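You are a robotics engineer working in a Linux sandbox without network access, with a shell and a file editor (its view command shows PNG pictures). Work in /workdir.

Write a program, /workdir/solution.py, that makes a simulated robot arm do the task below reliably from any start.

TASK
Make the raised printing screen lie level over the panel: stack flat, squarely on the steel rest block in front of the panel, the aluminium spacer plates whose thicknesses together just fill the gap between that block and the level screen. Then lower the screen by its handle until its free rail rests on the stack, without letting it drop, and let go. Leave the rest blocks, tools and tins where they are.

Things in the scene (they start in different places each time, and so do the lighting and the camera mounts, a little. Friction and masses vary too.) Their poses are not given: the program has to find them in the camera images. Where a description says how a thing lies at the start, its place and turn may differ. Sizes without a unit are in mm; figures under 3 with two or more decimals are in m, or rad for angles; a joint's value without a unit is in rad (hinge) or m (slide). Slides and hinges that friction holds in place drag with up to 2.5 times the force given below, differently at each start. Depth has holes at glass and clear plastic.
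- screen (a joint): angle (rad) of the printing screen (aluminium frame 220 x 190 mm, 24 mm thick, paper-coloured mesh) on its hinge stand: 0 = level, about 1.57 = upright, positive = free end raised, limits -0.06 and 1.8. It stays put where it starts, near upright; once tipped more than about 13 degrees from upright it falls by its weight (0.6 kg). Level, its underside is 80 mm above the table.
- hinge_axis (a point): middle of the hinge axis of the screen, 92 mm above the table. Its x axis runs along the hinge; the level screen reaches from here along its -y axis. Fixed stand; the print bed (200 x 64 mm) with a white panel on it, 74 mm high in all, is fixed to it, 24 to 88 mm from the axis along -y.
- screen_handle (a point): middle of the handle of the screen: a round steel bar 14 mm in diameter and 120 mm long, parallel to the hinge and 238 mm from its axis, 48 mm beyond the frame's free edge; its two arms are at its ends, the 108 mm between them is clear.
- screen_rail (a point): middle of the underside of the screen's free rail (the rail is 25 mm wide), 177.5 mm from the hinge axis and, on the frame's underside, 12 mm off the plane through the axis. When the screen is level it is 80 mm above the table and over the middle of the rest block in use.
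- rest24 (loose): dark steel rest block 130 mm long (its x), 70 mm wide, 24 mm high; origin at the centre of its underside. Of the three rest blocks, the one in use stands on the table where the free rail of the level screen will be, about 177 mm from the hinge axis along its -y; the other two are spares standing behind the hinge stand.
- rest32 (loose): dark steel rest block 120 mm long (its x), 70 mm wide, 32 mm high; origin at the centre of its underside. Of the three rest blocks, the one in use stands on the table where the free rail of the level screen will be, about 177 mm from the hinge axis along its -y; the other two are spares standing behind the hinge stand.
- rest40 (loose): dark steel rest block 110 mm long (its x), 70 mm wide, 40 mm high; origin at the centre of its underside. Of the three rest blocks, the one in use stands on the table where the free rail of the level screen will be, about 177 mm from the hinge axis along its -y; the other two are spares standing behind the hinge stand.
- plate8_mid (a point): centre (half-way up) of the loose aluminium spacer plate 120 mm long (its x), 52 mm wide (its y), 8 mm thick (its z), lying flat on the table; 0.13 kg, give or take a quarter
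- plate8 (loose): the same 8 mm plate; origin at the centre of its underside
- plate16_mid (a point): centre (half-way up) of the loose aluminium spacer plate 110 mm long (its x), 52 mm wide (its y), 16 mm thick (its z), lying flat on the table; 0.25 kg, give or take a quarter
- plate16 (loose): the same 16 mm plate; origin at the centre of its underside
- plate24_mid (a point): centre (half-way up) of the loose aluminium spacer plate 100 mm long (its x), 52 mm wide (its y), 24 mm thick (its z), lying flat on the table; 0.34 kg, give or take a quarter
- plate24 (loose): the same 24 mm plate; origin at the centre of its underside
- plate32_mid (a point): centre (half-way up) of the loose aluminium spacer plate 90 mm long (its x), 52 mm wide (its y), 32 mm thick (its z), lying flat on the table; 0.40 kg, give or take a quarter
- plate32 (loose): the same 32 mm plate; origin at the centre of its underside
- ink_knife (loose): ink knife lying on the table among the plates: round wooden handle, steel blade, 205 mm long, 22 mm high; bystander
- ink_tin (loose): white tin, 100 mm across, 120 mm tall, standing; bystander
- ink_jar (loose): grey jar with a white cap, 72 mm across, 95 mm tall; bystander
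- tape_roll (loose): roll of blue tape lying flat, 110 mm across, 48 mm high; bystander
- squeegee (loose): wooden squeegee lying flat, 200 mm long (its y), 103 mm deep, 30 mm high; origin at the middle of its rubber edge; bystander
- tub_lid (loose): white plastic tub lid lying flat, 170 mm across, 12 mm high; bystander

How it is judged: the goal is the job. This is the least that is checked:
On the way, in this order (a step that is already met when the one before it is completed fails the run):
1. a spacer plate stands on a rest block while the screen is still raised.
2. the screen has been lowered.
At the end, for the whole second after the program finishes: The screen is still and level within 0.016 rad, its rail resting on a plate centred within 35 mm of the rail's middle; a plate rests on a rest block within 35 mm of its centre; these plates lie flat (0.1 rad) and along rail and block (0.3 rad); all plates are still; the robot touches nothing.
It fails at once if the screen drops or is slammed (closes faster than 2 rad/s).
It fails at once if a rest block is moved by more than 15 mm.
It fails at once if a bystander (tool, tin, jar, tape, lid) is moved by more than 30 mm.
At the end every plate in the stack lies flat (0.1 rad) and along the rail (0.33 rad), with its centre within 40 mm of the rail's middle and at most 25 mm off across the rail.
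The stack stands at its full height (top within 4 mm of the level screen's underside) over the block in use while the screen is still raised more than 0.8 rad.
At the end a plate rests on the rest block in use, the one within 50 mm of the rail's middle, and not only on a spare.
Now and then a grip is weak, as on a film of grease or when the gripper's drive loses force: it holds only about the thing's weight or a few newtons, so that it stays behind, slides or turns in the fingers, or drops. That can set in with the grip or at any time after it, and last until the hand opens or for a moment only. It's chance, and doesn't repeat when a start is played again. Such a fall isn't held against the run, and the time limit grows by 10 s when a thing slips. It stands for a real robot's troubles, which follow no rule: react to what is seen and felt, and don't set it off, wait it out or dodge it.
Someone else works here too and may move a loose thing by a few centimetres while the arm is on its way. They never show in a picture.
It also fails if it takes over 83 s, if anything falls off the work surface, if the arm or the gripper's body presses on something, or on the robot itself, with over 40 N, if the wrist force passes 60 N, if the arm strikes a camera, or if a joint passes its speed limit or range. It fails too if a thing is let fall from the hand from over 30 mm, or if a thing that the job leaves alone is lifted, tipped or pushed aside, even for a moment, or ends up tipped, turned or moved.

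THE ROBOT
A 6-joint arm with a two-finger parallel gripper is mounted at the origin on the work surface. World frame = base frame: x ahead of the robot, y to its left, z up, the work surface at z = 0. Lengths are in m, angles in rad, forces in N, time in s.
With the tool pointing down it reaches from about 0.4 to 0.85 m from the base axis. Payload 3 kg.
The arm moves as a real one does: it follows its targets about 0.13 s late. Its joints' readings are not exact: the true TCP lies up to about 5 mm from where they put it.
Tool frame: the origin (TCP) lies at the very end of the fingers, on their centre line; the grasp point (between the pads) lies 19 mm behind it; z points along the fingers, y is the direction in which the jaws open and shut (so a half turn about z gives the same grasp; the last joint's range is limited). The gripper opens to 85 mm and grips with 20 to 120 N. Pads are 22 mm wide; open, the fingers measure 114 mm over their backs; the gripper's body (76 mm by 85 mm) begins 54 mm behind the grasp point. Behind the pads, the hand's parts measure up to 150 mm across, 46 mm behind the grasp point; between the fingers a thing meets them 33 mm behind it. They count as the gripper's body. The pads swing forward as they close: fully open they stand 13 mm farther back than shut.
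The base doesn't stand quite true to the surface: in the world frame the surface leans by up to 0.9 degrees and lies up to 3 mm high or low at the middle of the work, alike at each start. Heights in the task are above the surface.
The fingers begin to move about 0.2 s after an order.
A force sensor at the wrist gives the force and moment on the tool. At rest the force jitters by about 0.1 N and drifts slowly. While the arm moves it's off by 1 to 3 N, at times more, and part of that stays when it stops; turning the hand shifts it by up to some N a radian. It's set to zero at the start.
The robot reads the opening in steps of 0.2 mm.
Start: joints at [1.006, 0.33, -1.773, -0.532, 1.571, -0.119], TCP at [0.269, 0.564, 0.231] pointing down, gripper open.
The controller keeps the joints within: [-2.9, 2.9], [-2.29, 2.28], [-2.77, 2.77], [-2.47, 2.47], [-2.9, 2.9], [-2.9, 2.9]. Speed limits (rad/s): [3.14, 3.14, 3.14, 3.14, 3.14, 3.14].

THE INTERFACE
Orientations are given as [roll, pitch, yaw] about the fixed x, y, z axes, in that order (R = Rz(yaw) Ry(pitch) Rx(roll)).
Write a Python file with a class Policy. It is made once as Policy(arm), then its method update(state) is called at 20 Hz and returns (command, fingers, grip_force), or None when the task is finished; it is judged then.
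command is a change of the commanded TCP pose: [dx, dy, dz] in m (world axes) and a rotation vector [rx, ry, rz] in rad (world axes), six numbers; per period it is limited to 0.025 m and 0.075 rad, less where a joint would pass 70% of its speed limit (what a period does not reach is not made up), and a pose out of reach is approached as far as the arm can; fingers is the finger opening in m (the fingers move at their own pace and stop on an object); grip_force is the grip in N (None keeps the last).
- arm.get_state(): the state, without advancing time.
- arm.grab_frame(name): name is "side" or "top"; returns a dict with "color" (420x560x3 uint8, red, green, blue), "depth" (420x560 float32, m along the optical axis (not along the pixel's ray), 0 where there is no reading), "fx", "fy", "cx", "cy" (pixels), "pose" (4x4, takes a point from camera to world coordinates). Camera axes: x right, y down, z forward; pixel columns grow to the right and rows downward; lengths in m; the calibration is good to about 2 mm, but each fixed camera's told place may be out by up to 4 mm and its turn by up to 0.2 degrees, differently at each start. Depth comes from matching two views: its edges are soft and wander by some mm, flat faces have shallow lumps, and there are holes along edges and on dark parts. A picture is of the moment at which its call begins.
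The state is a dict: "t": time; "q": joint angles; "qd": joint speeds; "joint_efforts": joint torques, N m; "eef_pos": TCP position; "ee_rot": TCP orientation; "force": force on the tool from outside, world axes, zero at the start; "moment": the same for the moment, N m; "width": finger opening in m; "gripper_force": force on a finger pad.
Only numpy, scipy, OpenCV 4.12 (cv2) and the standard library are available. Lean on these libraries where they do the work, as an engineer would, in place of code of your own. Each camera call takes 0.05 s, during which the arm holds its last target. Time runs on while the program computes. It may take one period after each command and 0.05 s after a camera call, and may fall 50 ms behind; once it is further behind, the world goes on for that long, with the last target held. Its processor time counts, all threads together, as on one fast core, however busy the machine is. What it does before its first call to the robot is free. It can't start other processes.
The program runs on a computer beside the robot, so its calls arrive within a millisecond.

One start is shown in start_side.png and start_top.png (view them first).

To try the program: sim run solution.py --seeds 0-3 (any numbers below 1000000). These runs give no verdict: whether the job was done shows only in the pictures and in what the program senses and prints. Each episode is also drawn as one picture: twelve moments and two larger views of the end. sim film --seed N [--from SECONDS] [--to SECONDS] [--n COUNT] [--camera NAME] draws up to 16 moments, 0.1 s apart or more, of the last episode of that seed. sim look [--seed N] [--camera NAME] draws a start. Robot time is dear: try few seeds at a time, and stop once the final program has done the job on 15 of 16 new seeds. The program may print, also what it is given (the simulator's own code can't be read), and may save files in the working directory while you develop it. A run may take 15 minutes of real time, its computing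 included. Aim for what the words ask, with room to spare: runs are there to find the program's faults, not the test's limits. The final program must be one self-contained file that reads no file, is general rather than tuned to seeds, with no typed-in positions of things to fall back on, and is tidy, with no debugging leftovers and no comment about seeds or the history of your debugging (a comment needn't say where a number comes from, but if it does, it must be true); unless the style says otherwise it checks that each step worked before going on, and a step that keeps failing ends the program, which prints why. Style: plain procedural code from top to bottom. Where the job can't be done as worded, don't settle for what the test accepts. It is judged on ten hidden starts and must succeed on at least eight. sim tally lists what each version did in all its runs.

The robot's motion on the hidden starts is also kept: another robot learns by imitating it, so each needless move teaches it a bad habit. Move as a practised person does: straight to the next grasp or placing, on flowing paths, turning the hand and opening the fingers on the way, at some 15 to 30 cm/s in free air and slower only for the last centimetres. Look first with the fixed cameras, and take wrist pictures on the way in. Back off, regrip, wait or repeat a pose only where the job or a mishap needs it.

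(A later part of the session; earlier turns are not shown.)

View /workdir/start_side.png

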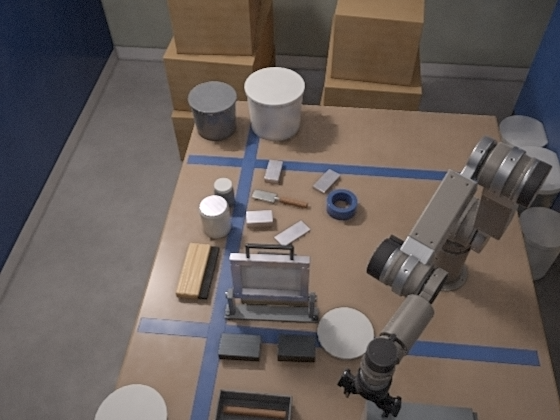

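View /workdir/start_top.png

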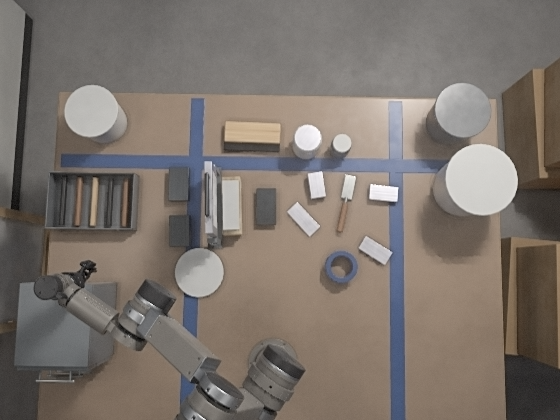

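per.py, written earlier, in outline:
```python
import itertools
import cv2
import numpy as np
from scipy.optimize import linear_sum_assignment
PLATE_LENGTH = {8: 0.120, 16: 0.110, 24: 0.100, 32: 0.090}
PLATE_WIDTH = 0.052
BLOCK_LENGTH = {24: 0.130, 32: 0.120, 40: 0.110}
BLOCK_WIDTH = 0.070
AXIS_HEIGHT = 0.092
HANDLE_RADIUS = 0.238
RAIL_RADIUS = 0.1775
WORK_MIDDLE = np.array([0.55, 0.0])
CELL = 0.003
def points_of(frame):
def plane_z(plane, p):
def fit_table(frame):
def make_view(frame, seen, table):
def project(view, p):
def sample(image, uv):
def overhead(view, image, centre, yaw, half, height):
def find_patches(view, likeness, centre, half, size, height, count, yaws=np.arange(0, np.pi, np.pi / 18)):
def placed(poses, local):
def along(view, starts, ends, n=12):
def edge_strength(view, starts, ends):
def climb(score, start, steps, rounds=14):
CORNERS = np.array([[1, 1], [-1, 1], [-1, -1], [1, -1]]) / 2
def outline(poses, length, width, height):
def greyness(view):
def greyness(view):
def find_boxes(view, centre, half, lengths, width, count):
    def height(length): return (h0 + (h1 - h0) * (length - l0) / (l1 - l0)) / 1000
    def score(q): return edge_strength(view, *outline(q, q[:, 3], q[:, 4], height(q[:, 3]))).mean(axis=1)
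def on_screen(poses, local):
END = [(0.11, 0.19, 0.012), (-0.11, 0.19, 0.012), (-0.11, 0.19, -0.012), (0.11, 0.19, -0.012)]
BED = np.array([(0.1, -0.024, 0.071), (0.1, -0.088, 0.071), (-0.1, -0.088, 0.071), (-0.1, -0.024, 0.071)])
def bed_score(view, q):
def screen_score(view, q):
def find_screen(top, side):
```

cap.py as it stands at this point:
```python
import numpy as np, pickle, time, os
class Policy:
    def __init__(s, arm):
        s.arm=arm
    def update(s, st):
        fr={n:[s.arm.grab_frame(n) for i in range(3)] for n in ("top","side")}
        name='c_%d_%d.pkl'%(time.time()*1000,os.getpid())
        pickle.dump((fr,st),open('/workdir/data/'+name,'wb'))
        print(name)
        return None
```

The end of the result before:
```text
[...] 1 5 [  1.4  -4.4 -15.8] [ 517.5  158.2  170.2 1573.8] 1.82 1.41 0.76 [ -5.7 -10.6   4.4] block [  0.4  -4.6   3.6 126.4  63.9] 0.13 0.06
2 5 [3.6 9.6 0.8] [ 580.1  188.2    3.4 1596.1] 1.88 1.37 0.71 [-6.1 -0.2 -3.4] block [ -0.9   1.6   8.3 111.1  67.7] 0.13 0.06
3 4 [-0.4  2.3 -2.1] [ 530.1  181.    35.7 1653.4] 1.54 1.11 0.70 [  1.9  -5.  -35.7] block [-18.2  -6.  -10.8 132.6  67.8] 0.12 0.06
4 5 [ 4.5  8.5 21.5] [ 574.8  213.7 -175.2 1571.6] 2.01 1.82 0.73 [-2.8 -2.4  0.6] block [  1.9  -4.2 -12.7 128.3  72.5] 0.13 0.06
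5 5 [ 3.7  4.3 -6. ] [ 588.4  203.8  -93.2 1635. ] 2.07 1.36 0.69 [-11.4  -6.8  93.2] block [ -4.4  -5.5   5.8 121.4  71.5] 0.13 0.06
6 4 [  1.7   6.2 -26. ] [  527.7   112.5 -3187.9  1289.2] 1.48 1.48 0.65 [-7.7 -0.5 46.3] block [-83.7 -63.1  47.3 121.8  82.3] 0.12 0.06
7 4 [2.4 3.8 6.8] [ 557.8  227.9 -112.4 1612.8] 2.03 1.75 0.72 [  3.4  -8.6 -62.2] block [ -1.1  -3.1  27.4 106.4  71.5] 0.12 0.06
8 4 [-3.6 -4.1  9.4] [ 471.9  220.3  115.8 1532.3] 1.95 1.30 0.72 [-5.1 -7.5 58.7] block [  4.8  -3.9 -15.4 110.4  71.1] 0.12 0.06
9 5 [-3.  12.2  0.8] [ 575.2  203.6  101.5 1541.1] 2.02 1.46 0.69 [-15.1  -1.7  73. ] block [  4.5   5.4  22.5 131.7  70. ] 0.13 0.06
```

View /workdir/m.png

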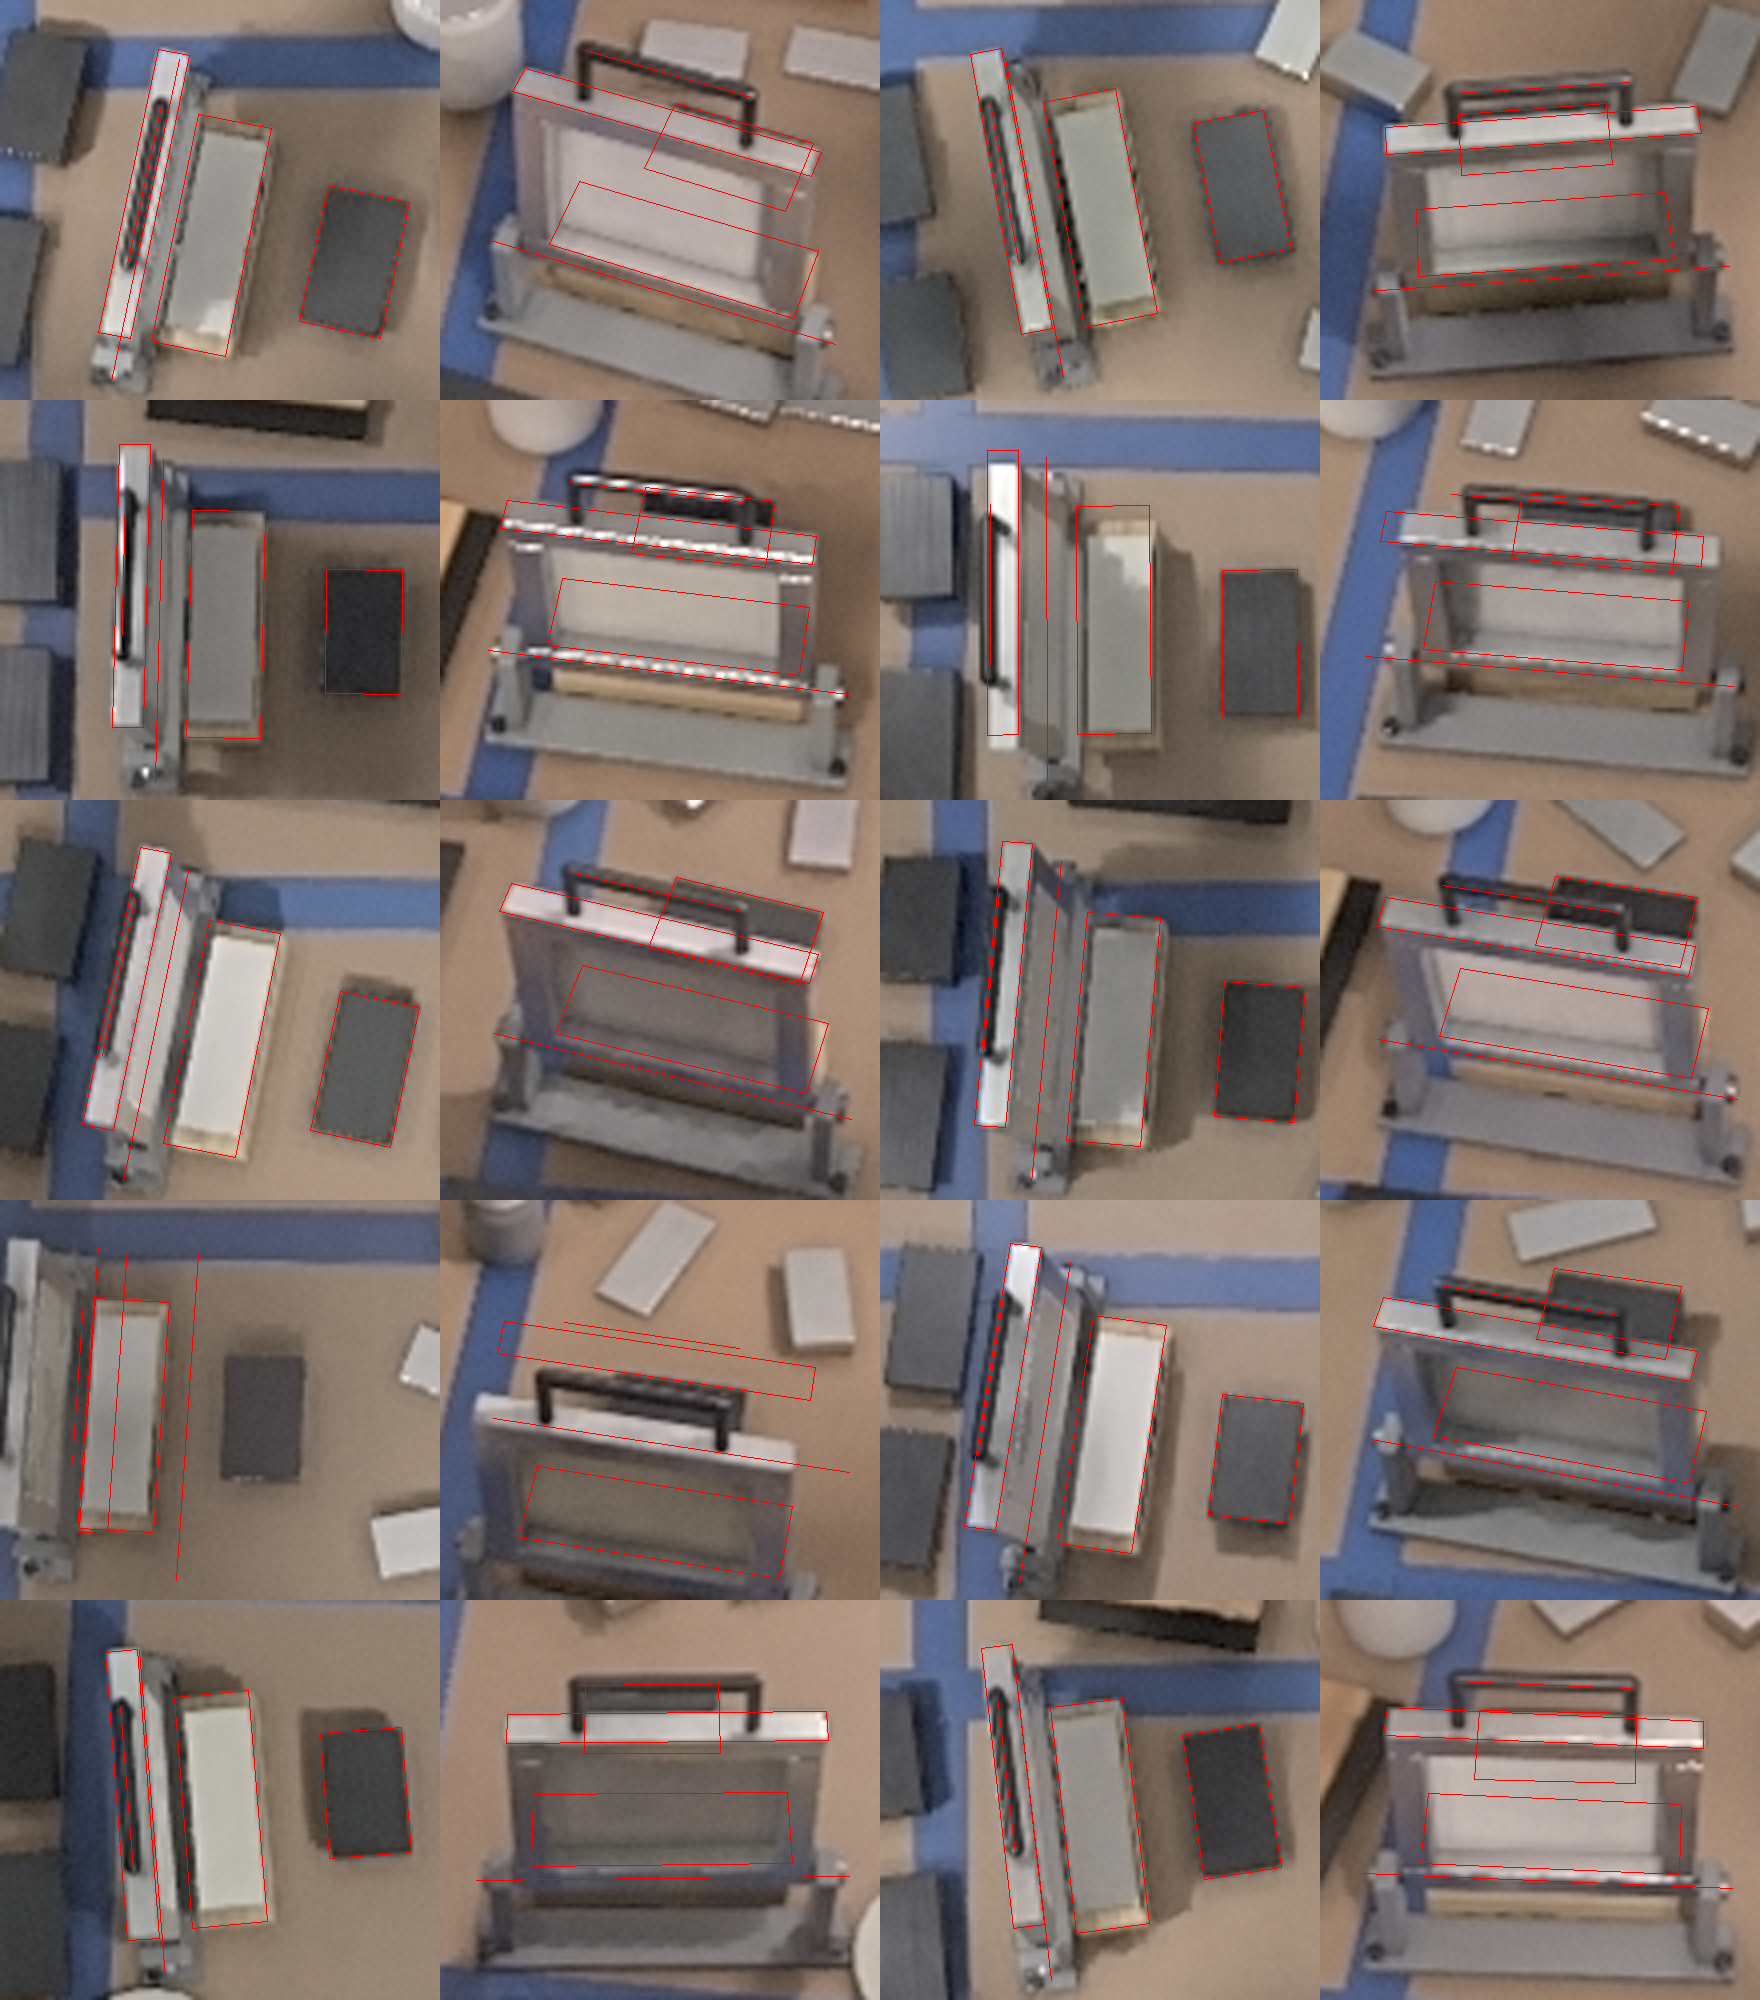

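```bash
cd /workdir; cat > t3.py <<'E'
from per import *
import per,pickle,time
np.set_printoptions(precision=1,suppress=True,linewidth=200)
true=[120,130,110,130,130,120,110,110,110,130]
pos=[(523,-17),(548,-19),(581,7),(521,-4),(546,28),(568,21),(533,48),(539,49),(500,41),(602,26)]
for mode in ('log','lin','sq'):
 for sig in (.6,.9):
  for sil in (0,1):
    R=[];Pl=[]
    for s in range(10):
        fr,_=pickle.load(open('data/s%d.pkl'%s,'rb'))
        f=fr['top'][0];seen=fit_table(f);v=make_view(f,seen,np.r_[seen[:2],.002])
        c=f['color'].astype('f4');L=c.mean(2);m=np.median(L[110:280,200:430])
        if mode=='log': both=np.dstack([np.log(L+4),v['warmth']])
        if mode=='lin': both=np.dstack([L/m,(c[...,0]-c[...,2])/m])
        if mode=='sq': both=np.dstack([(L/m)**2/2,(c[...,0]**2-c[...,2]**2)/m**2/2])
        both=cv2.GaussianBlur(both.astype('f4'),(0,0),sig)
        v['slopes']=np.dstack([cv2.Sobel(both, cv2.CV_32F, 1, 0, scale=1 / 8), cv2.Sobel(both, cv2.CV_32F, 0, 1, scale=1 / 8)])
        b,_=find_boxes(v,np.array(pos[s])/1000,.1,BLOCK_LENGTH,.07,1)[0]
        h=.128-.8*b[3]
        if sil: b[3]-=h*abs(b[0]-v['eye'][0])/1.8
        R.append([b[3]*1000-true[s],b[4]*1000-70])
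        if not sil:
            B=sorted([b for b,_ in find_boxes(v,(.55,-.3),.35,PLATE_LENGTH,.052,7) if abs(b[4]-.052)<.004 and b[3]>.086 and b[1]<-.04],key=lambda b:b[3])
            Pl+=[[(b[3]*1000+5)%10-5,b[4]*1000-52] for b in B]
    R=np.array(R);print(mode,sig,sil,R[:,0],R.mean(0),R.std(0),*([len(Pl),np.mean(Pl,0),np.std(Pl,0)] if Pl else []))
E
python3 t3.py
```

```text
log 0.6 0 [ 2.5 -3.7  1.   2.8 -1.3  1.5 -2.6 -3.7  0.3  1.7] [-0.1 -0.2] [2.4 2.4] 42 [-0.4 -0.4] [1.  0.9]
log 0.6 1 [-0.5 -7.1 -4.4  0.7 -4.3 -2.5 -6.6 -8.9 -2.9 -1.7] [-3.8 -0.2] [2.9 2.4]
log 0.9 0 [ 2.8 -3.1  1.3  2.5 -1.3  1.5 -1.4 -3.5  0.1  1.4] [ 0.  -0.1] [2.1 2.1] 43 [-0.7 -0.7] [1.2 1.1]
log 0.9 1 [-0.2 -6.4 -4.1  0.4 -4.3 -2.5 -5.4 -8.6 -3.1 -2. ] [-3.6 -0.1] [2.6 2.1]
lin 0.6 0 [ 3.7  7.2  1.7  4.3 15.4  2.1 -1.1 -2.7  1.6  1.5] [3.4 3.3] [4.8 3.7] 46 [-0.8 -1. ] [1.2 1. ]
lin 0.6 1 [ 0.7  5.  -3.5  2.4 13.9 -1.9 -5.  -7.7 -1.5 -1.8] [0.  3.3] [5.8 3.7]
lin 0.9 0 [ 3.7  7.4  2.6  4.  15.8  2.1 -0.5 -3.6 21.2  1.5] [5.4 4. ] [7.2 4. ] 45 [-1.1 -1.2] [1.1 0.9]
lin 0.9 1 [ 0.7  5.1 -2.6  2.  14.3 -1.9 -4.4 -8.7 19.2 -1.9] [2.2 4. ] [8.2 4. ]
sq 0.6 0 [ 5.1  8.9  5.3  4.3 17.6  2.4  3.   6.1 22.8  2.4] [7.8 5.1] [6.6 4. ] 48 [-1.  -1.2] [1.6 1. ]
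sq 0.6 1 [ 2.3  6.7  0.4  2.4 16.3 -1.5 -0.6  1.9 21.  -0.9] [4.8 5.1] [7.3 4. ]
sq 0.9 0 [ 6.   9.2  6.6  4.5 18.2  3.2  3.3  6.2 23.1  2.2] [8.3 5.5] [6.6 4. ] 45 [-1.3 -1.4] [1.5 0.9]
sq 0.9 1 [ 3.2  7.2  1.9  2.6 17.  -0.6 -0.3  2.1 21.2 -1.1] [5.3 5.5] [7.3 4. ]
```

```bash
cd /workdir; cat > exp.py <<'E'
import numpy as np,pickle,os
from scipy.spatial.transform import Rotation as Rot
class Policy:
    def __init__(s,arm):
        s.arm=arm;s.log=[];s.st=arm.get_state();s.p=s.st['eef_pos'].copy();s.w=0.0;s.g=s.run()
    def go(s,q,v,rot=0,guard=False):
        q=np.array(q);n=int(np.linalg.norm(q-s.p)/v/.05)+1;d=(q-s.p)/n;f0=s.st['force'][2]
        for i in range(n):
            if guard and s.st['force'][2]-f0>4:
                print('touch',s.w,(s.st['eef_pos']*1000).round(1),(s.p*1000).round(1),s.st['force'].round(1),s.st['t'])
                d=s.st['eef_pos']-s.p;s.p=s.p+d
                yield np.r_[d,0,0,0]
                for k in range(8):
                    print('  %.1f %.1f'%(s.st['eef_pos'][2]*1000,s.st['force'][2]-f0),end='')
                    yield np.zeros(6)
                print();return
            s.p=s.p+d
            yield np.r_[d,0,0,rot/n]
    def run(s):
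        yield from s.go([.33,.35,.4],.3,-.5)
        yield from s.go([.38,.0,.4],.3,-.62)
        for (x,y),w in (((.385,-.03),0),((.5,-.53),0),((.5,-.53),.052),((.5,-.53),.085),((.71,.0),0)):
            s.w=w
            if abs(s.p[1]-y)>.01:
                yield from s.go([s.p[0],s.p[1],.17],.3)
                yield from s.go([x,y,.17],.3)
            yield from s.go([x,y,.02-.011*y],.2)
            for i in range(12): yield np.zeros(6)
            print('err',((s.st['eef_pos']-s.p)*1000).round(2),s.st['q'].round(2),s.st['width'])
            yield from s.go([x,y,-.03],.015,guard=True)
        pickle.dump(s.log,open('/workdir/data/exp%d.pkl'%os.getpid(),'wb'))
    def update(s,st):
        s.st=st;s.log.append((st,s.p.copy(),s.w))
        c=next(s.g,None)
        return None if c is None else (c,s.w,30)
E
sim run exp.py --seeds 2-4
```

```text
seed 2: ran (25.6 s)
  peaks (forces smoothed over 0.04 s; joint_speed as a share of its limit): {'wrist_N': 50.61, 'joint_speed': 0.64}
  printed:
    err [0.3  0.36 0.85] [-0.27  0.71 -2.72 -1.86  1.57 -0.27] 0.0
    touch 0 [385.3 -29.8   1.6] [385.  -30.   -1.1] [-14.2   1.7  25.9] 5.9
      1.4 44.1  1.5 41.5  1.5 41.7  1.5 41.7  1.5 33.2  1.5 35.2  1.5 34.1  1.5 33.7
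    err [ 0.39 -0.14  1.1 ] [-0.92  0.92 -1.51 -0.87  1.57 -0.92] 0.0
    touch 0 [ 499.9 -529.5    6.5] [ 500.  -530.     4.2] [-10.7   9.1  14.6] 11.5
      6.4 27.9  6.6 8.5  6.6 8.5  6.6 8.2  6.6 8.2  6.6 8.2  6.6 8.4  6.6 8.3
    err [ 0.46 -0.09  0.7 ] [-0.92  0.93 -1.51 -0.87  1.57 -0.92] 0.051952000000000005
    touch 0.052 [ 500.2 -529.9    3.2] [ 5.0e+02 -5.3e+02  5.0e-01] [-8.4  7.2 12.5] 14.35
      3.0 20.7  3.0 19.9  3.1 19.9  3.0 19.8  3.1 19.8  3.0 20.0  3.1 20.0  3.1 20.0
    err [ 0.33 -0.1   0.64] [-0.92  0.93 -1.51 -0.87  1.57 -0.92] 0.084995
    touch 0.085 [ 500.2 -530.1   -6.3] [ 500.  -530.    -9.2] [-6.3  8.2 12.1] 17.9
      -6.5 20.8  -6.5 19.8  -6.4 19.9  -6.5 19.8  -6.5 19.6  -6.4 19.9  -6.5 20.0  -6.4 19.9
    err [ 0.55 -0.11  1.04] [-0.1   0.91 -1.59 -0.92  1.57 -0.11] 0.0
    touch 0 [ 7.101e+02  2.000e-01 -5.000e-01] [710.    0.   -3.1] [-21.7  -0.   22.9] 23.85
      -0.5 35.9  -0.6 34.4  -0.5 34.4  -0.6 34.4  -0.5 34.2  -0.6 34.3  -0.6 34.5  -0.5 34.3
seed 3: ran (25.55 s)
  peaks (forces smoothed over 0.04 s; joint_speed as a share of its limit): {'wrist_N': 50.3, 'joint_speed': 0.64}
  printed:
    err [0.33 0.33 0.87] [-0.27  0.71 -2.72 -1.86  1.57 -0.27] 0.0
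    touch 0 [385.3 -29.8   1.6] [385.  -30.   -1.1] [-13.2   1.6  25.4] 5.9
      1.5 43.8  1.4 41.2  1.5 41.3  1.4 41.2  1.5 35.3  1.5 35.9  1.5 34.3  1.5 33.9
    err [ 0.43 -0.13  1.12] [-0.92  0.92 -1.51 -0.87  1.57 -0.92] 0.0
    touch 0 [ 499.9 -529.5    6.5] [ 500.  -530.     4.2] [-8.7  8.3 13.5] 11.5
      6.4 27.4  6.6 7.1  6.6 7.0  6.6 7.1  6.6 6.9  6.6 7.0  6.6 7.0  6.6 6.9
    err [ 0.42 -0.14  0.72] [-0.92  0.93 -1.51 -0.87  1.57 -0.92] 0.051952000000000005
    touch 0.052 [ 500.2 -529.9    3.2] [ 5.0e+02 -5.3e+02  5.0e-01] [-7.   6.5 12.1] 14.35
      3.1 20.7  3.0 19.7  3.1 19.7  3.0 19.8  3.1 19.7  3.1 19.8  3.1 19.9  3.0 19.7
    err [ 0.37 -0.03  0.62] [-0.92  0.93 -1.51 -0.87  1.57 -0.92] 0.084995
    touch 0.085 [ 500.3 -530.1   -6.3] [ 500.  -530.    -9.2] [-7.2  6.4 11.8] 17.9
      -6.5 20.8  -6.5 19.8  -6.4 19.7  -6.5 19.8  -6.5 20.0  -6.5 20.0  -6.5 19.8  -6.4 19.6
    err [ 0.57 -0.13  1.06] [-0.1   0.91 -1.59 -0.92  1.57 -0.11] 0.0
    touch 0 [ 7.101e+02  2.000e-01 -5.000e-01] [710.    0.   -3.1] [-21.5   0.5  23.4] 23.8
      -0.5 36.4  -0.6 35.0  -0.6 35.1  -0.5 34.9  -0.5 35.0  -0.6 35.1  -0.5 34.9  -0.5 34.9
seed 4: ran (25.6 s)
  peaks (forces smoothed over 0.04 s; joint_speed as a share of its limit): {'wrist_N': 50.43, 'joint_speed': 0.64}
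  printed:
    err [0.34 0.33 0.88] [-0.27  0.71 -2.72 -1.86  1.57 -0.27] 0.0
    touch 0 [385.2 -29.8   1.6] [385.  -30.   -1.1] [-13.1   4.2  25.7] 5.9
      1.4 43.9  1.5 41.3  1.5 41.5  1.5 41.4  1.4 41.4  1.5 36.8  1.5 34.9  1.5 34.4
    err [ 0.4  -0.11  1.1 ] [-0.92  0.92 -1.51 -0.87  1.57 -0.92] 0.0
    touch 0 [ 499.9 -529.5    6.5] [ 500.  -530.     4.2] [-9.1 11.7 14.2] 11.5
      6.4 27.8  6.5 8.5  6.6 8.1  6.5 8.0  6.6 8.3  6.6 8.4  6.6 8.5  6.6 8.1
    err [ 0.44 -0.07  0.67] [-0.92  0.93 -1.51 -0.87  1.57 -0.92] 0.051952000000000005
    touch 0.052 [ 500.2 -529.8    3.2] [ 5.0e+02 -5.3e+02  5.0e-01] [-7.4  9.7 12.4] 14.35
      3.0 20.5  3.0 19.6  3.1 19.7  3.0 19.6  3.0 19.6  3.1 19.7  3.1 19.6  3.1 19.7
    err [-0.09 -0.45  0.63] [-0.92  0.93 -1.51 -0.87  1.57 -0.92] 0.084995
    touch 0.085 [ 499.9 -530.4   -6.3] [ 500.  -530.    -9.2] [-7.4  9.8 11.8] 17.9
      -6.4 20.8  -6.4 19.8  -6.5 19.9  -6.5 19.7  -6.4 19.8  -6.5 19.6  -6.4 19.7  -6.5 19.5
    err [0.56 0.26 1.07] [-0.1   0.91 -1.59 -0.92  1.57 -0.11] 0.0
    touch 0 [ 7.101e+02  3.000e-01 -4.000e-01] [710.    0.   -3.1] [-20.4   2.7  22.5] 23.85
      -0.5 35.3  -0.5 34.2  -0.5 34.1  -0.5 34.0  -0.5 34.0  -0.5 34.0  -0.5 33.9  -0.5 34.0
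seed 2 drawn, picture: /workdir/pics/film_13_2.png
seed 3 drawn, picture: /workdir/pics/film_13_3.png
seed 4 drawn, picture: /workdir/pics/film_13_4.png
3 run
```

View /workdir/pics/film_13_2.png

```bash
cd /workdir; python3 - <<'E'
import pickle,glob,numpy as np
np.set_printoptions(precision=2,suppress=True,linewidth=200)
L=pickle.load(open(sorted(glob.glob('data/exp*'))[0],'rb'))
for st,p,w in L[:10]+L[40:125:2]: print('%.2f'%st['t'],p*1000,(st['eef_pos']-p)*1000,st['force'],st['moment'],'%.1f'%(st['width']*1000))
E
```

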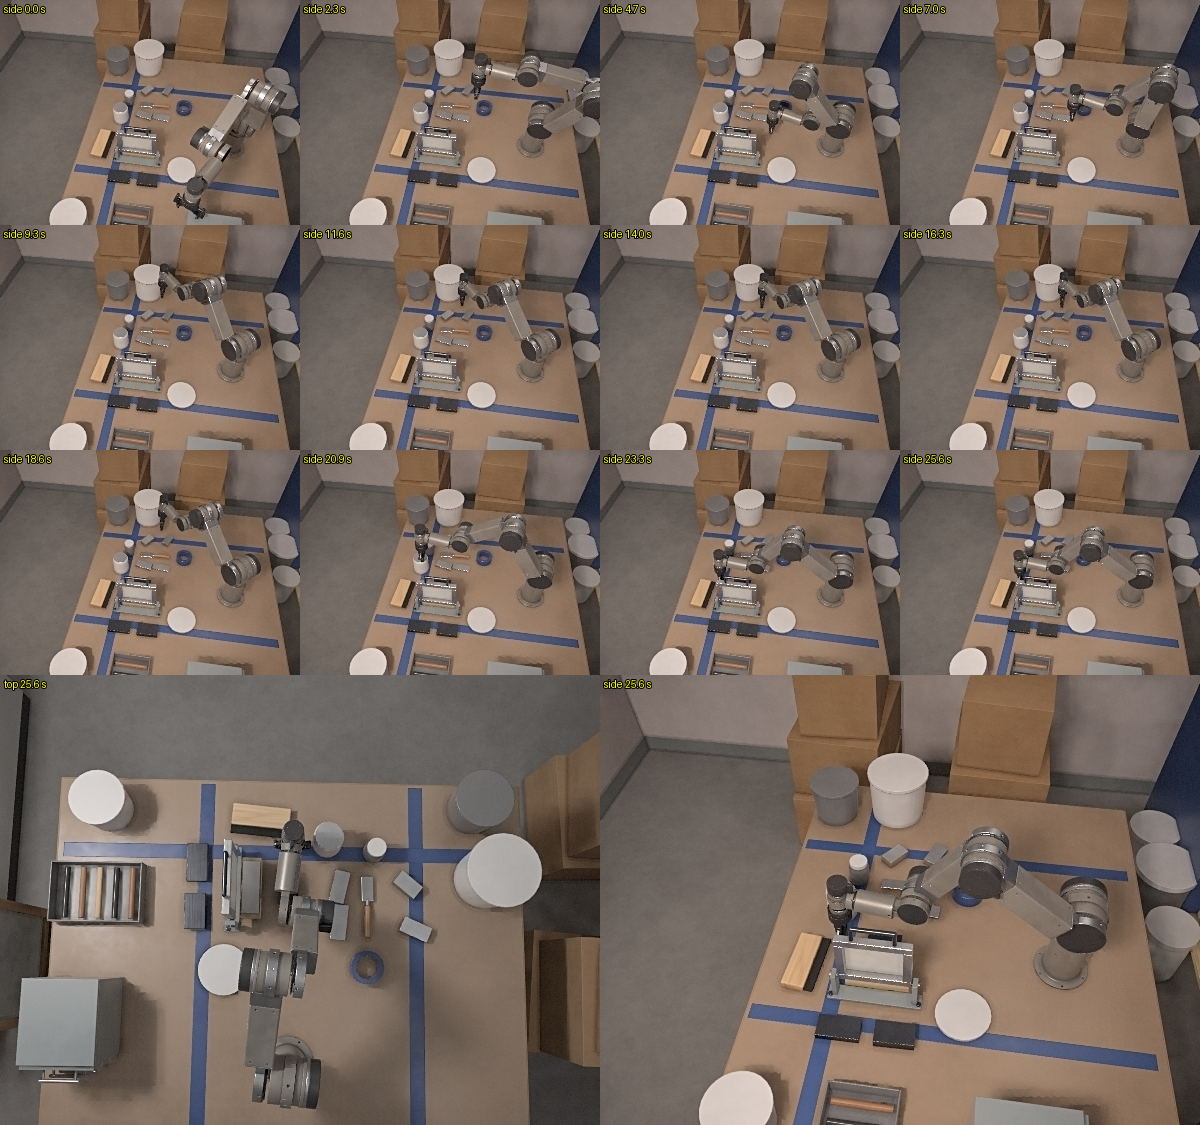

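```text
0.00 [269.39 563.7  230.72] [0. 0. 0.] [0. 0. 0.] [ 0.   -0.    0.01] 85.4
0.05 [272.58 552.45 239.63] [-3.2  11.27 -8.84] [ 0.11  0.49 -0.57] [ 0.03 -0.01 -0.01] 85.4
0.10 [275.77 541.2  248.54] [ -5.9   21.82 -14.41] [-1.15  2.4   0.08] [0.17 0.06 0.01] 85.4
0.15 [278.96 529.95 257.45] [ -7.31  27.63 -17.13] [0.27 0.51 0.64] [0.08 0.02 0.  ] 85.4
0.20 [282.15 518.71 266.36] [ -8.05  30.33 -18.69] [-0.66  0.09 -0.12] [0.03 0.02 0.  ] 85.4
0.25 [285.34 507.46 275.27] [ -8.26  31.68 -19.26] [-0.59 -0.42  0.73] [ 0.03  0.   -0.  ] 79.8
0.30 [288.53 496.21 284.18] [ -8.23  32.31 -19.44] [ 0.58 -0.99  0.11] [0.01 0.01 0.  ] 73.2
0.35 [291.72 484.97 293.09] [ -8.15  32.59 -19.45] [-0.66  0.15 -0.01] [ 0.01  0.   -0.  ] 66.3
0.40 [294.91 473.72 302.  ] [ -8.05  32.71 -19.38] [-1.47  1.01  0.57] [ 0.01 -0.   -0.  ] 59.0
0.45 [298.1  462.47 310.91] [ -7.97  32.77 -19.35] [-0.47  1.38  0.32] [ 0.01  0.01 -0.  ] 51.6
2.00 [373.75  43.75 400.  ] [-2.73 39.35  4.07] [-0.14  1.56  0.9 ] [ 0.07  0.01 -0.02] 0.0
2.10 [377.92  14.58 400.  ] [-2.61 39.24  4.1 ] [-0.38  1.5   0.56] [ 0.07  0.01 -0.02] 0.0
2.20 [380.    -0.   385.63] [-1.67 24.85 18.43] [0.63 1.73 1.89] [ 0.04 -0.04 -0.02] 0.0
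2.30 [380.    -0.   356.88] [-0.7   7.92 34.86] [-0.    1.26  1.11] [-0.02  0.01 -0.02] 0.0
2.40 [380.    -0.   328.12] [ 0.23  3.04 39.14] [ 0.46  1.42 -0.99] [ 0.05 -0.01 -0.02] 0.0
2.50 [380.    -0.   299.37] [ 0.59  1.94 41.06] [ 0.26  1.13 -0.01] [ 0.06  0.01 -0.02] 0.0
2.60 [380.    -0.   270.62] [ 1.04  1.64 41.36] [-0.75  1.78 -0.05] [ 0.06  0.01 -0.02] 0.0
2.70 [380.    -0.   241.87] [ 1.54  1.51 41.34] [ 0.24  1.47 -0.41] [ 0.07  0.01 -0.02] 0.0
2.80 [380.    -0.   213.12] [ 2.06  1.38 41.16] [-0.96  1.66  0.01] [ 0.07  0.01 -0.02] 0.0
2.90 [380.    -0.   184.37] [ 2.62  1.28 41.  ] [0.12 2.7  1.05] [ 0.07  0.01 -0.02] 0.0
3.00 [381.67 -10.   170.  ] [ 1.45 11.07 26.55] [-0.06  3.97 -2.22] [ 0.14  0.01 -0.02] 0.0
3.10 [385. -30. 170.] [-1.21 22.92  9.66] [-0.67  3.05 -1.46] [ 0.13  0.03 -0.02] 0.0
3.20 [385.   -30.   150.04] [ 1.29  8.78 22.81] [0.92 0.8  1.17] [-0.01 -0.01 -0.02] 0.0
3.30 [385.   -30.   130.09] [ 2.77  2.88 28.17] [0.7  1.68 1.12] [ 0.04  0.01 -0.02] 0.0
3.40 [385.   -30.   110.13] [ 3.3   1.34 29.07] [0.76 2.23 0.33] [ 0.06  0.01 -0.02] 0.0
3.50 [385.   -30.    90.18] [ 3.63  0.96 29.09] [-0.1   2.36  0.13] [ 0.07  0.01 -0.02] 0.0
3.60 [385.   -30.    70.22] [ 3.88  0.8  28.94] [0.64 3.03 0.21] [ 0.07  0.   -0.02] 0.0
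3.70 [385.   -30.    50.26] [ 4.09  0.72 28.8 ] [-0.12  2.28  0.25] [ 0.06  0.02 -0.02] 0.0
3.80 [385.   -30.    30.31] [ 4.26  0.68 28.68] [-0.03  1.82  0.12] [ 0.07  0.01 -0.01] 0.0
3.90 [385.   -30.    20.33] [ 3.64  0.8  18.5 ] [-0.68  1.92 -2.09] [ 0.07  0.   -0.02] 0.0
4.00 [385.   -30.    20.33] [1.48 1.35 6.  ] [-0.27  1.58 -1.36] [ 0.07  0.01 -0.02] 0.0
4.10 [385.   -30.    20.33] [0.86 1.51 2.66] [-0.09  2.1  -0.5 ] [ 0.07  0.   -0.02] 0.0
4.20 [385.   -30.    20.33] [0.71 1.08 1.77] [0.01 2.08 0.02] [ 0.07  0.01 -0.02] 0.0
4.30 [385.   -30.    20.33] [0.52 0.68 1.27] [-0.08  2.07 -0.27] [ 0.06  0.01 -0.02] 0.0
4.40 [385.   -30.    20.33] [0.4  0.42 1.  ] [0.02 2.01 0.24] [ 0.07  0.   -0.02] 0.0
4.50 [385.   -30.    19.59] [0.26 0.28 1.51] [ 0.07  2.11 -0.07] [ 0.06  0.01 -0.02] 0.0
4.60 [385.   -30.    18.11] [0.05 0.28 2.24] [-0.09  2.12 -0.14] [ 0.07  0.01 -0.01] 0.0
4.70 [385.   -30.    16.63] [-0.38  0.36  2.28] [0.33 1.86 0.1 ] [ 0.07  0.01 -0.02] 0.0
4.80 [385.   -30.    15.15] [-0.89  0.49  2.15] [0.03 1.75 0.25] [ 0.06  0.   -0.02] 0.0
4.90 [385.   -30.    13.67] [-1.37  0.6   2.02] [-0.81  2.22 -0.38] [ 0.09  0.07 -0.02] 0.0
5.00 [385.   -30.    12.19] [-0.63  0.4   2.23] [0.02 2.19 0.1 ] [ 0.07 -0.01 -0.02] 0.0
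5.10 [385.   -30.    10.71] [-0.33  0.33  2.3 ] [ 0.01  2.42 -0.21] [ 0.07  0.   -0.02] 0.0
5.20 [385.   -30.     9.23] [-0.19  0.3   2.33] [-0.02  2.11 -0.08] [ 0.07  0.   -0.02] 0.0
5.30 [385.   -30.     7.75] [-0.05  0.28  2.39] [-0.    2.22  0.03] [ 0.07  0.01 -0.02] 0.0
5.40 [385.   -30.     6.27] [0.01 0.23 2.37] [-0.11  2.19 -0.11] [ 0.08  0.   -0.02] 0.0
5.50 [385.   -30.     4.79] [0.05 0.22 2.41] [0.09 2.07 0.06] [ 0.06  0.01 -0.02] 0.0
5.60 [385.   -30.     3.31] [0.03 0.2  2.39] [0.17 2.49 0.14] [ 0.07  0.   -0.02] 0.0
5.70 [385.   -30.     1.83] [0.06 0.25 2.4 ] [0.12 1.96 0.33] [ 0.06  0.   -0.02] 0.0
5.80 [385.   -30.     0.35] [0.09 0.21 2.42] [0.07 1.96 0.13] [ 0.07  0.01 -0.02] 0.0
5.90 [385.   -30.    -1.13] [0.24 0.18 2.72] [-13.12   4.17  25.65] [ 0.49  2.58 -0.02] 0.0
6.00 [385.24 -29.82   1.59] [ 0.21 -0.08 -0.12] [-28.1    7.44  41.37] [ 1.09  5.49 -0.02] -0.0
6.10 [385.24 -29.82   1.59] [ 0.19 -0.09 -0.13] [-28.33   7.64  41.44] [ 1.09  5.52 -0.02] -0.0
6.20 [385.24 -29.82   1.59] [ 0.2  -0.11 -0.07] [-27.95   7.49  36.86] [ 1.08  5.49 -0.02] -0.0
```

```bash
cd /workdir; for s in $(seq 10 39); do sim look --seed $s --camera top; done | awk '{print $2}' > l.txt; python3 - <<'E'
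import cv2,numpy as np
ims=[]
for i,f in enumerate(open('l.txt').read().split()):
    im=cv2.resize(cv2.imread(f)[110:300,230:440],None,fx=1.55,fy=1.55,interpolation=cv2.INTER_CUBIC);cv2.putText(im,str(10+i),(3,20),0,.7,(0,255,255),2);ims.append(im)
cv2.imwrite('m.png',np.vstack([np.hstack(ims[i:i+6]) for i in range(0,30,6)]))
E
```

View /workdir/m.png

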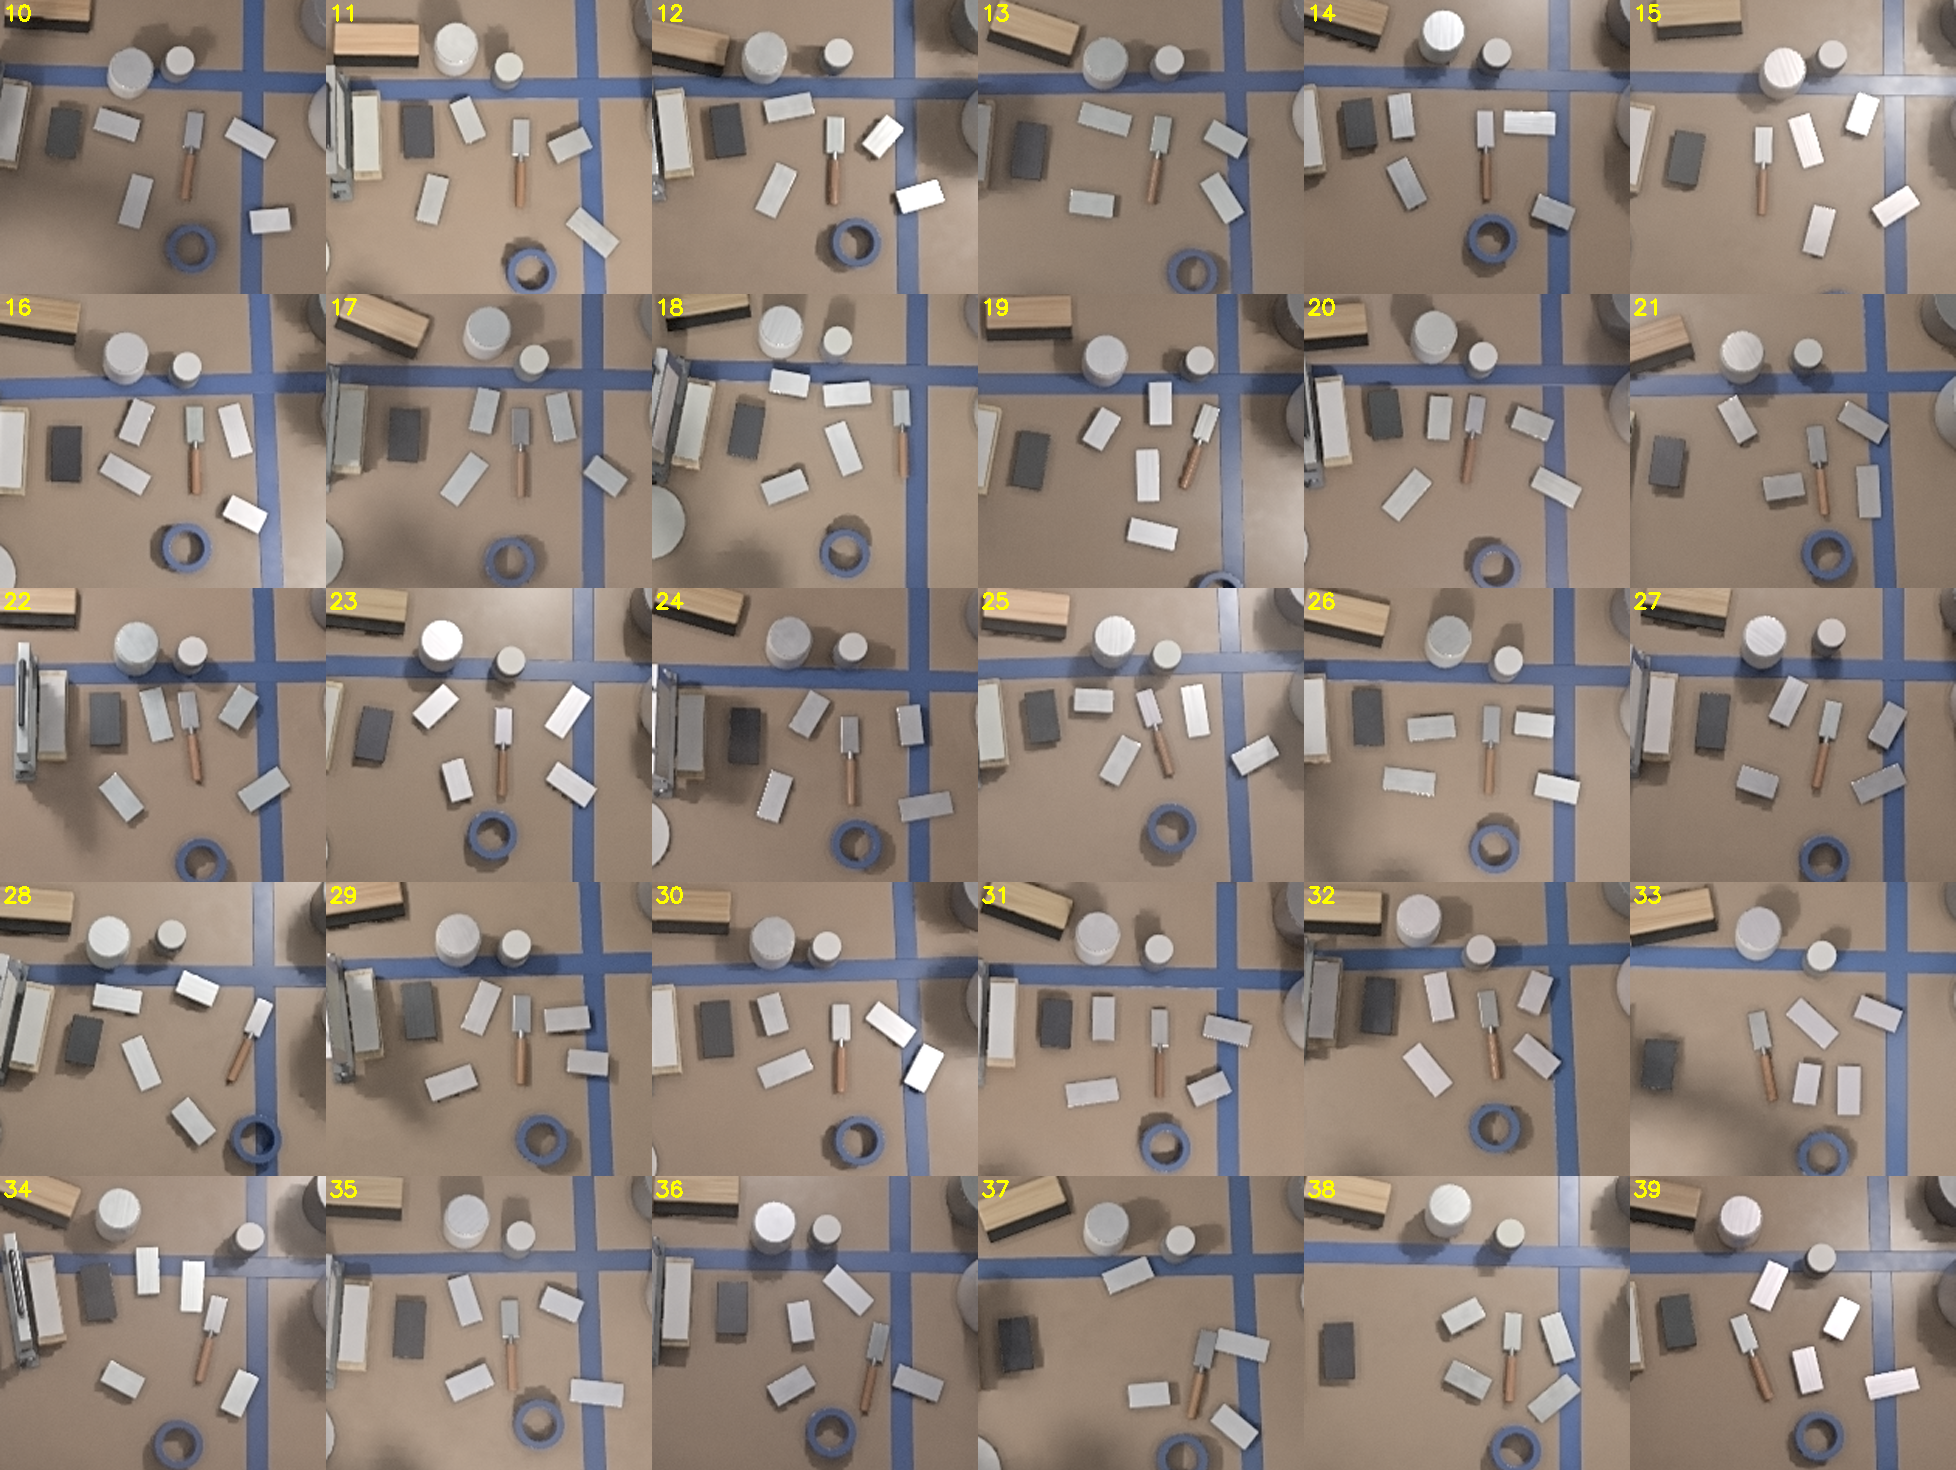

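```bash
cd /workdir; for r in 10 14 18 20 28 33 34 37; do sim run cap.py --seeds $r > cap.log; mv data/$(grep -o 'c_[0-9_]*.pkl' cap.log) data/s$r.pkl; done
python3 - <<'E'
from per import *
import pickle
ims=[]
for s in (6,10,18,37,28,1):
    fr,_=pickle.load(open('data/s%d.pkl'%s,'rb'))
    f=fr['top'][0];seen=fit_table(f);v=make_view(f,seen,np.r_[seen[:2],.001])
    im=cv2.resize(f['color'][110:230,250:400,::-1],None,fx=4,fy=4,interpolation=cv2.INTER_CUBIC)
    def dr(P,c): cv2.polylines(im,[((project(v,P)[0]-[250,110]+.5)*4-.5).round().astype('i4')],True,c)
    T=v['points'][(v['height']>.07)&(f['depth']>0)]
    for b,_ in find_boxes(v,(.55,-.2),.35,PLATE_LENGTH,.052,7):
        if abs(b[4]-.052)<.004 and b[3]>.086:
            dr(outline(b[None],.04,.15,.095)[0],(0,0,255));dr(outline(b[None],.022,.114,.01)[0],(0,255,0))
            cv2.putText(im,'%.0f'%(b[3]*1000),tuple(((project(v,np.r_[b[:2],0][None])[0]-[250,110])*4).astype(int)),0,.5,(255,0,0),2)
    ims.append(im)
cv2.imwrite('m.png',np.vstack([np.hstack(ims[i:i+3]) for i in (0,3)]))
E
```

View /workdir/m.png

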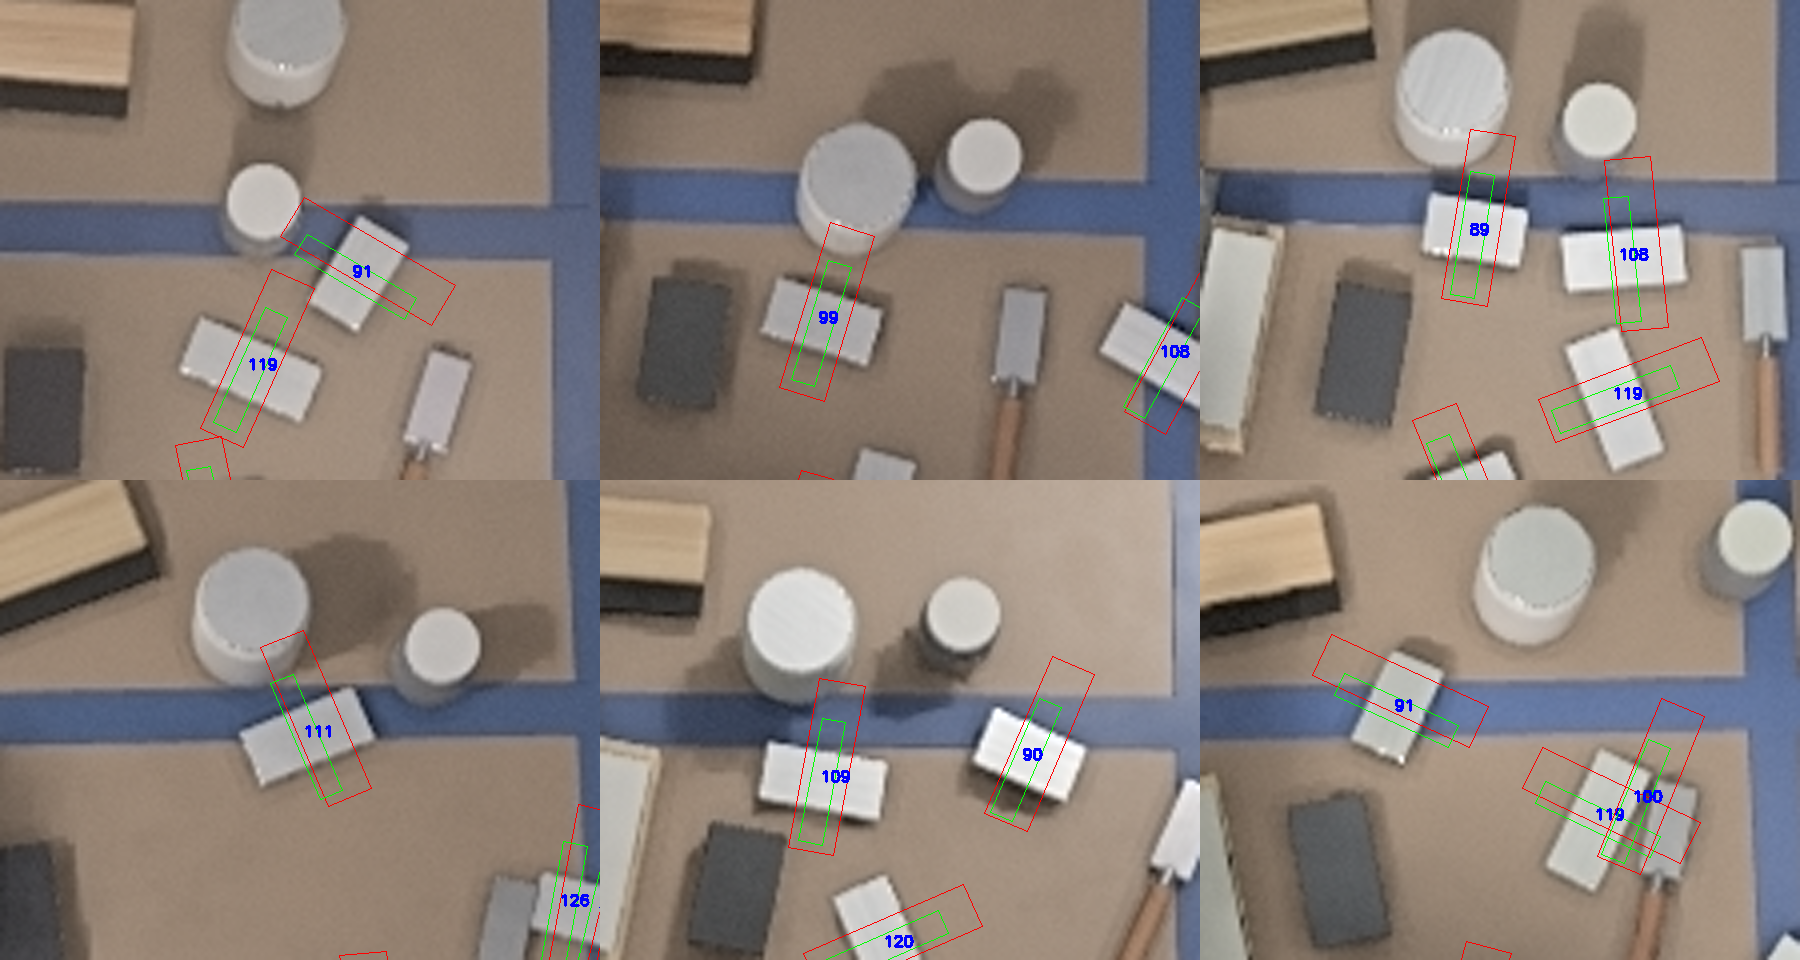

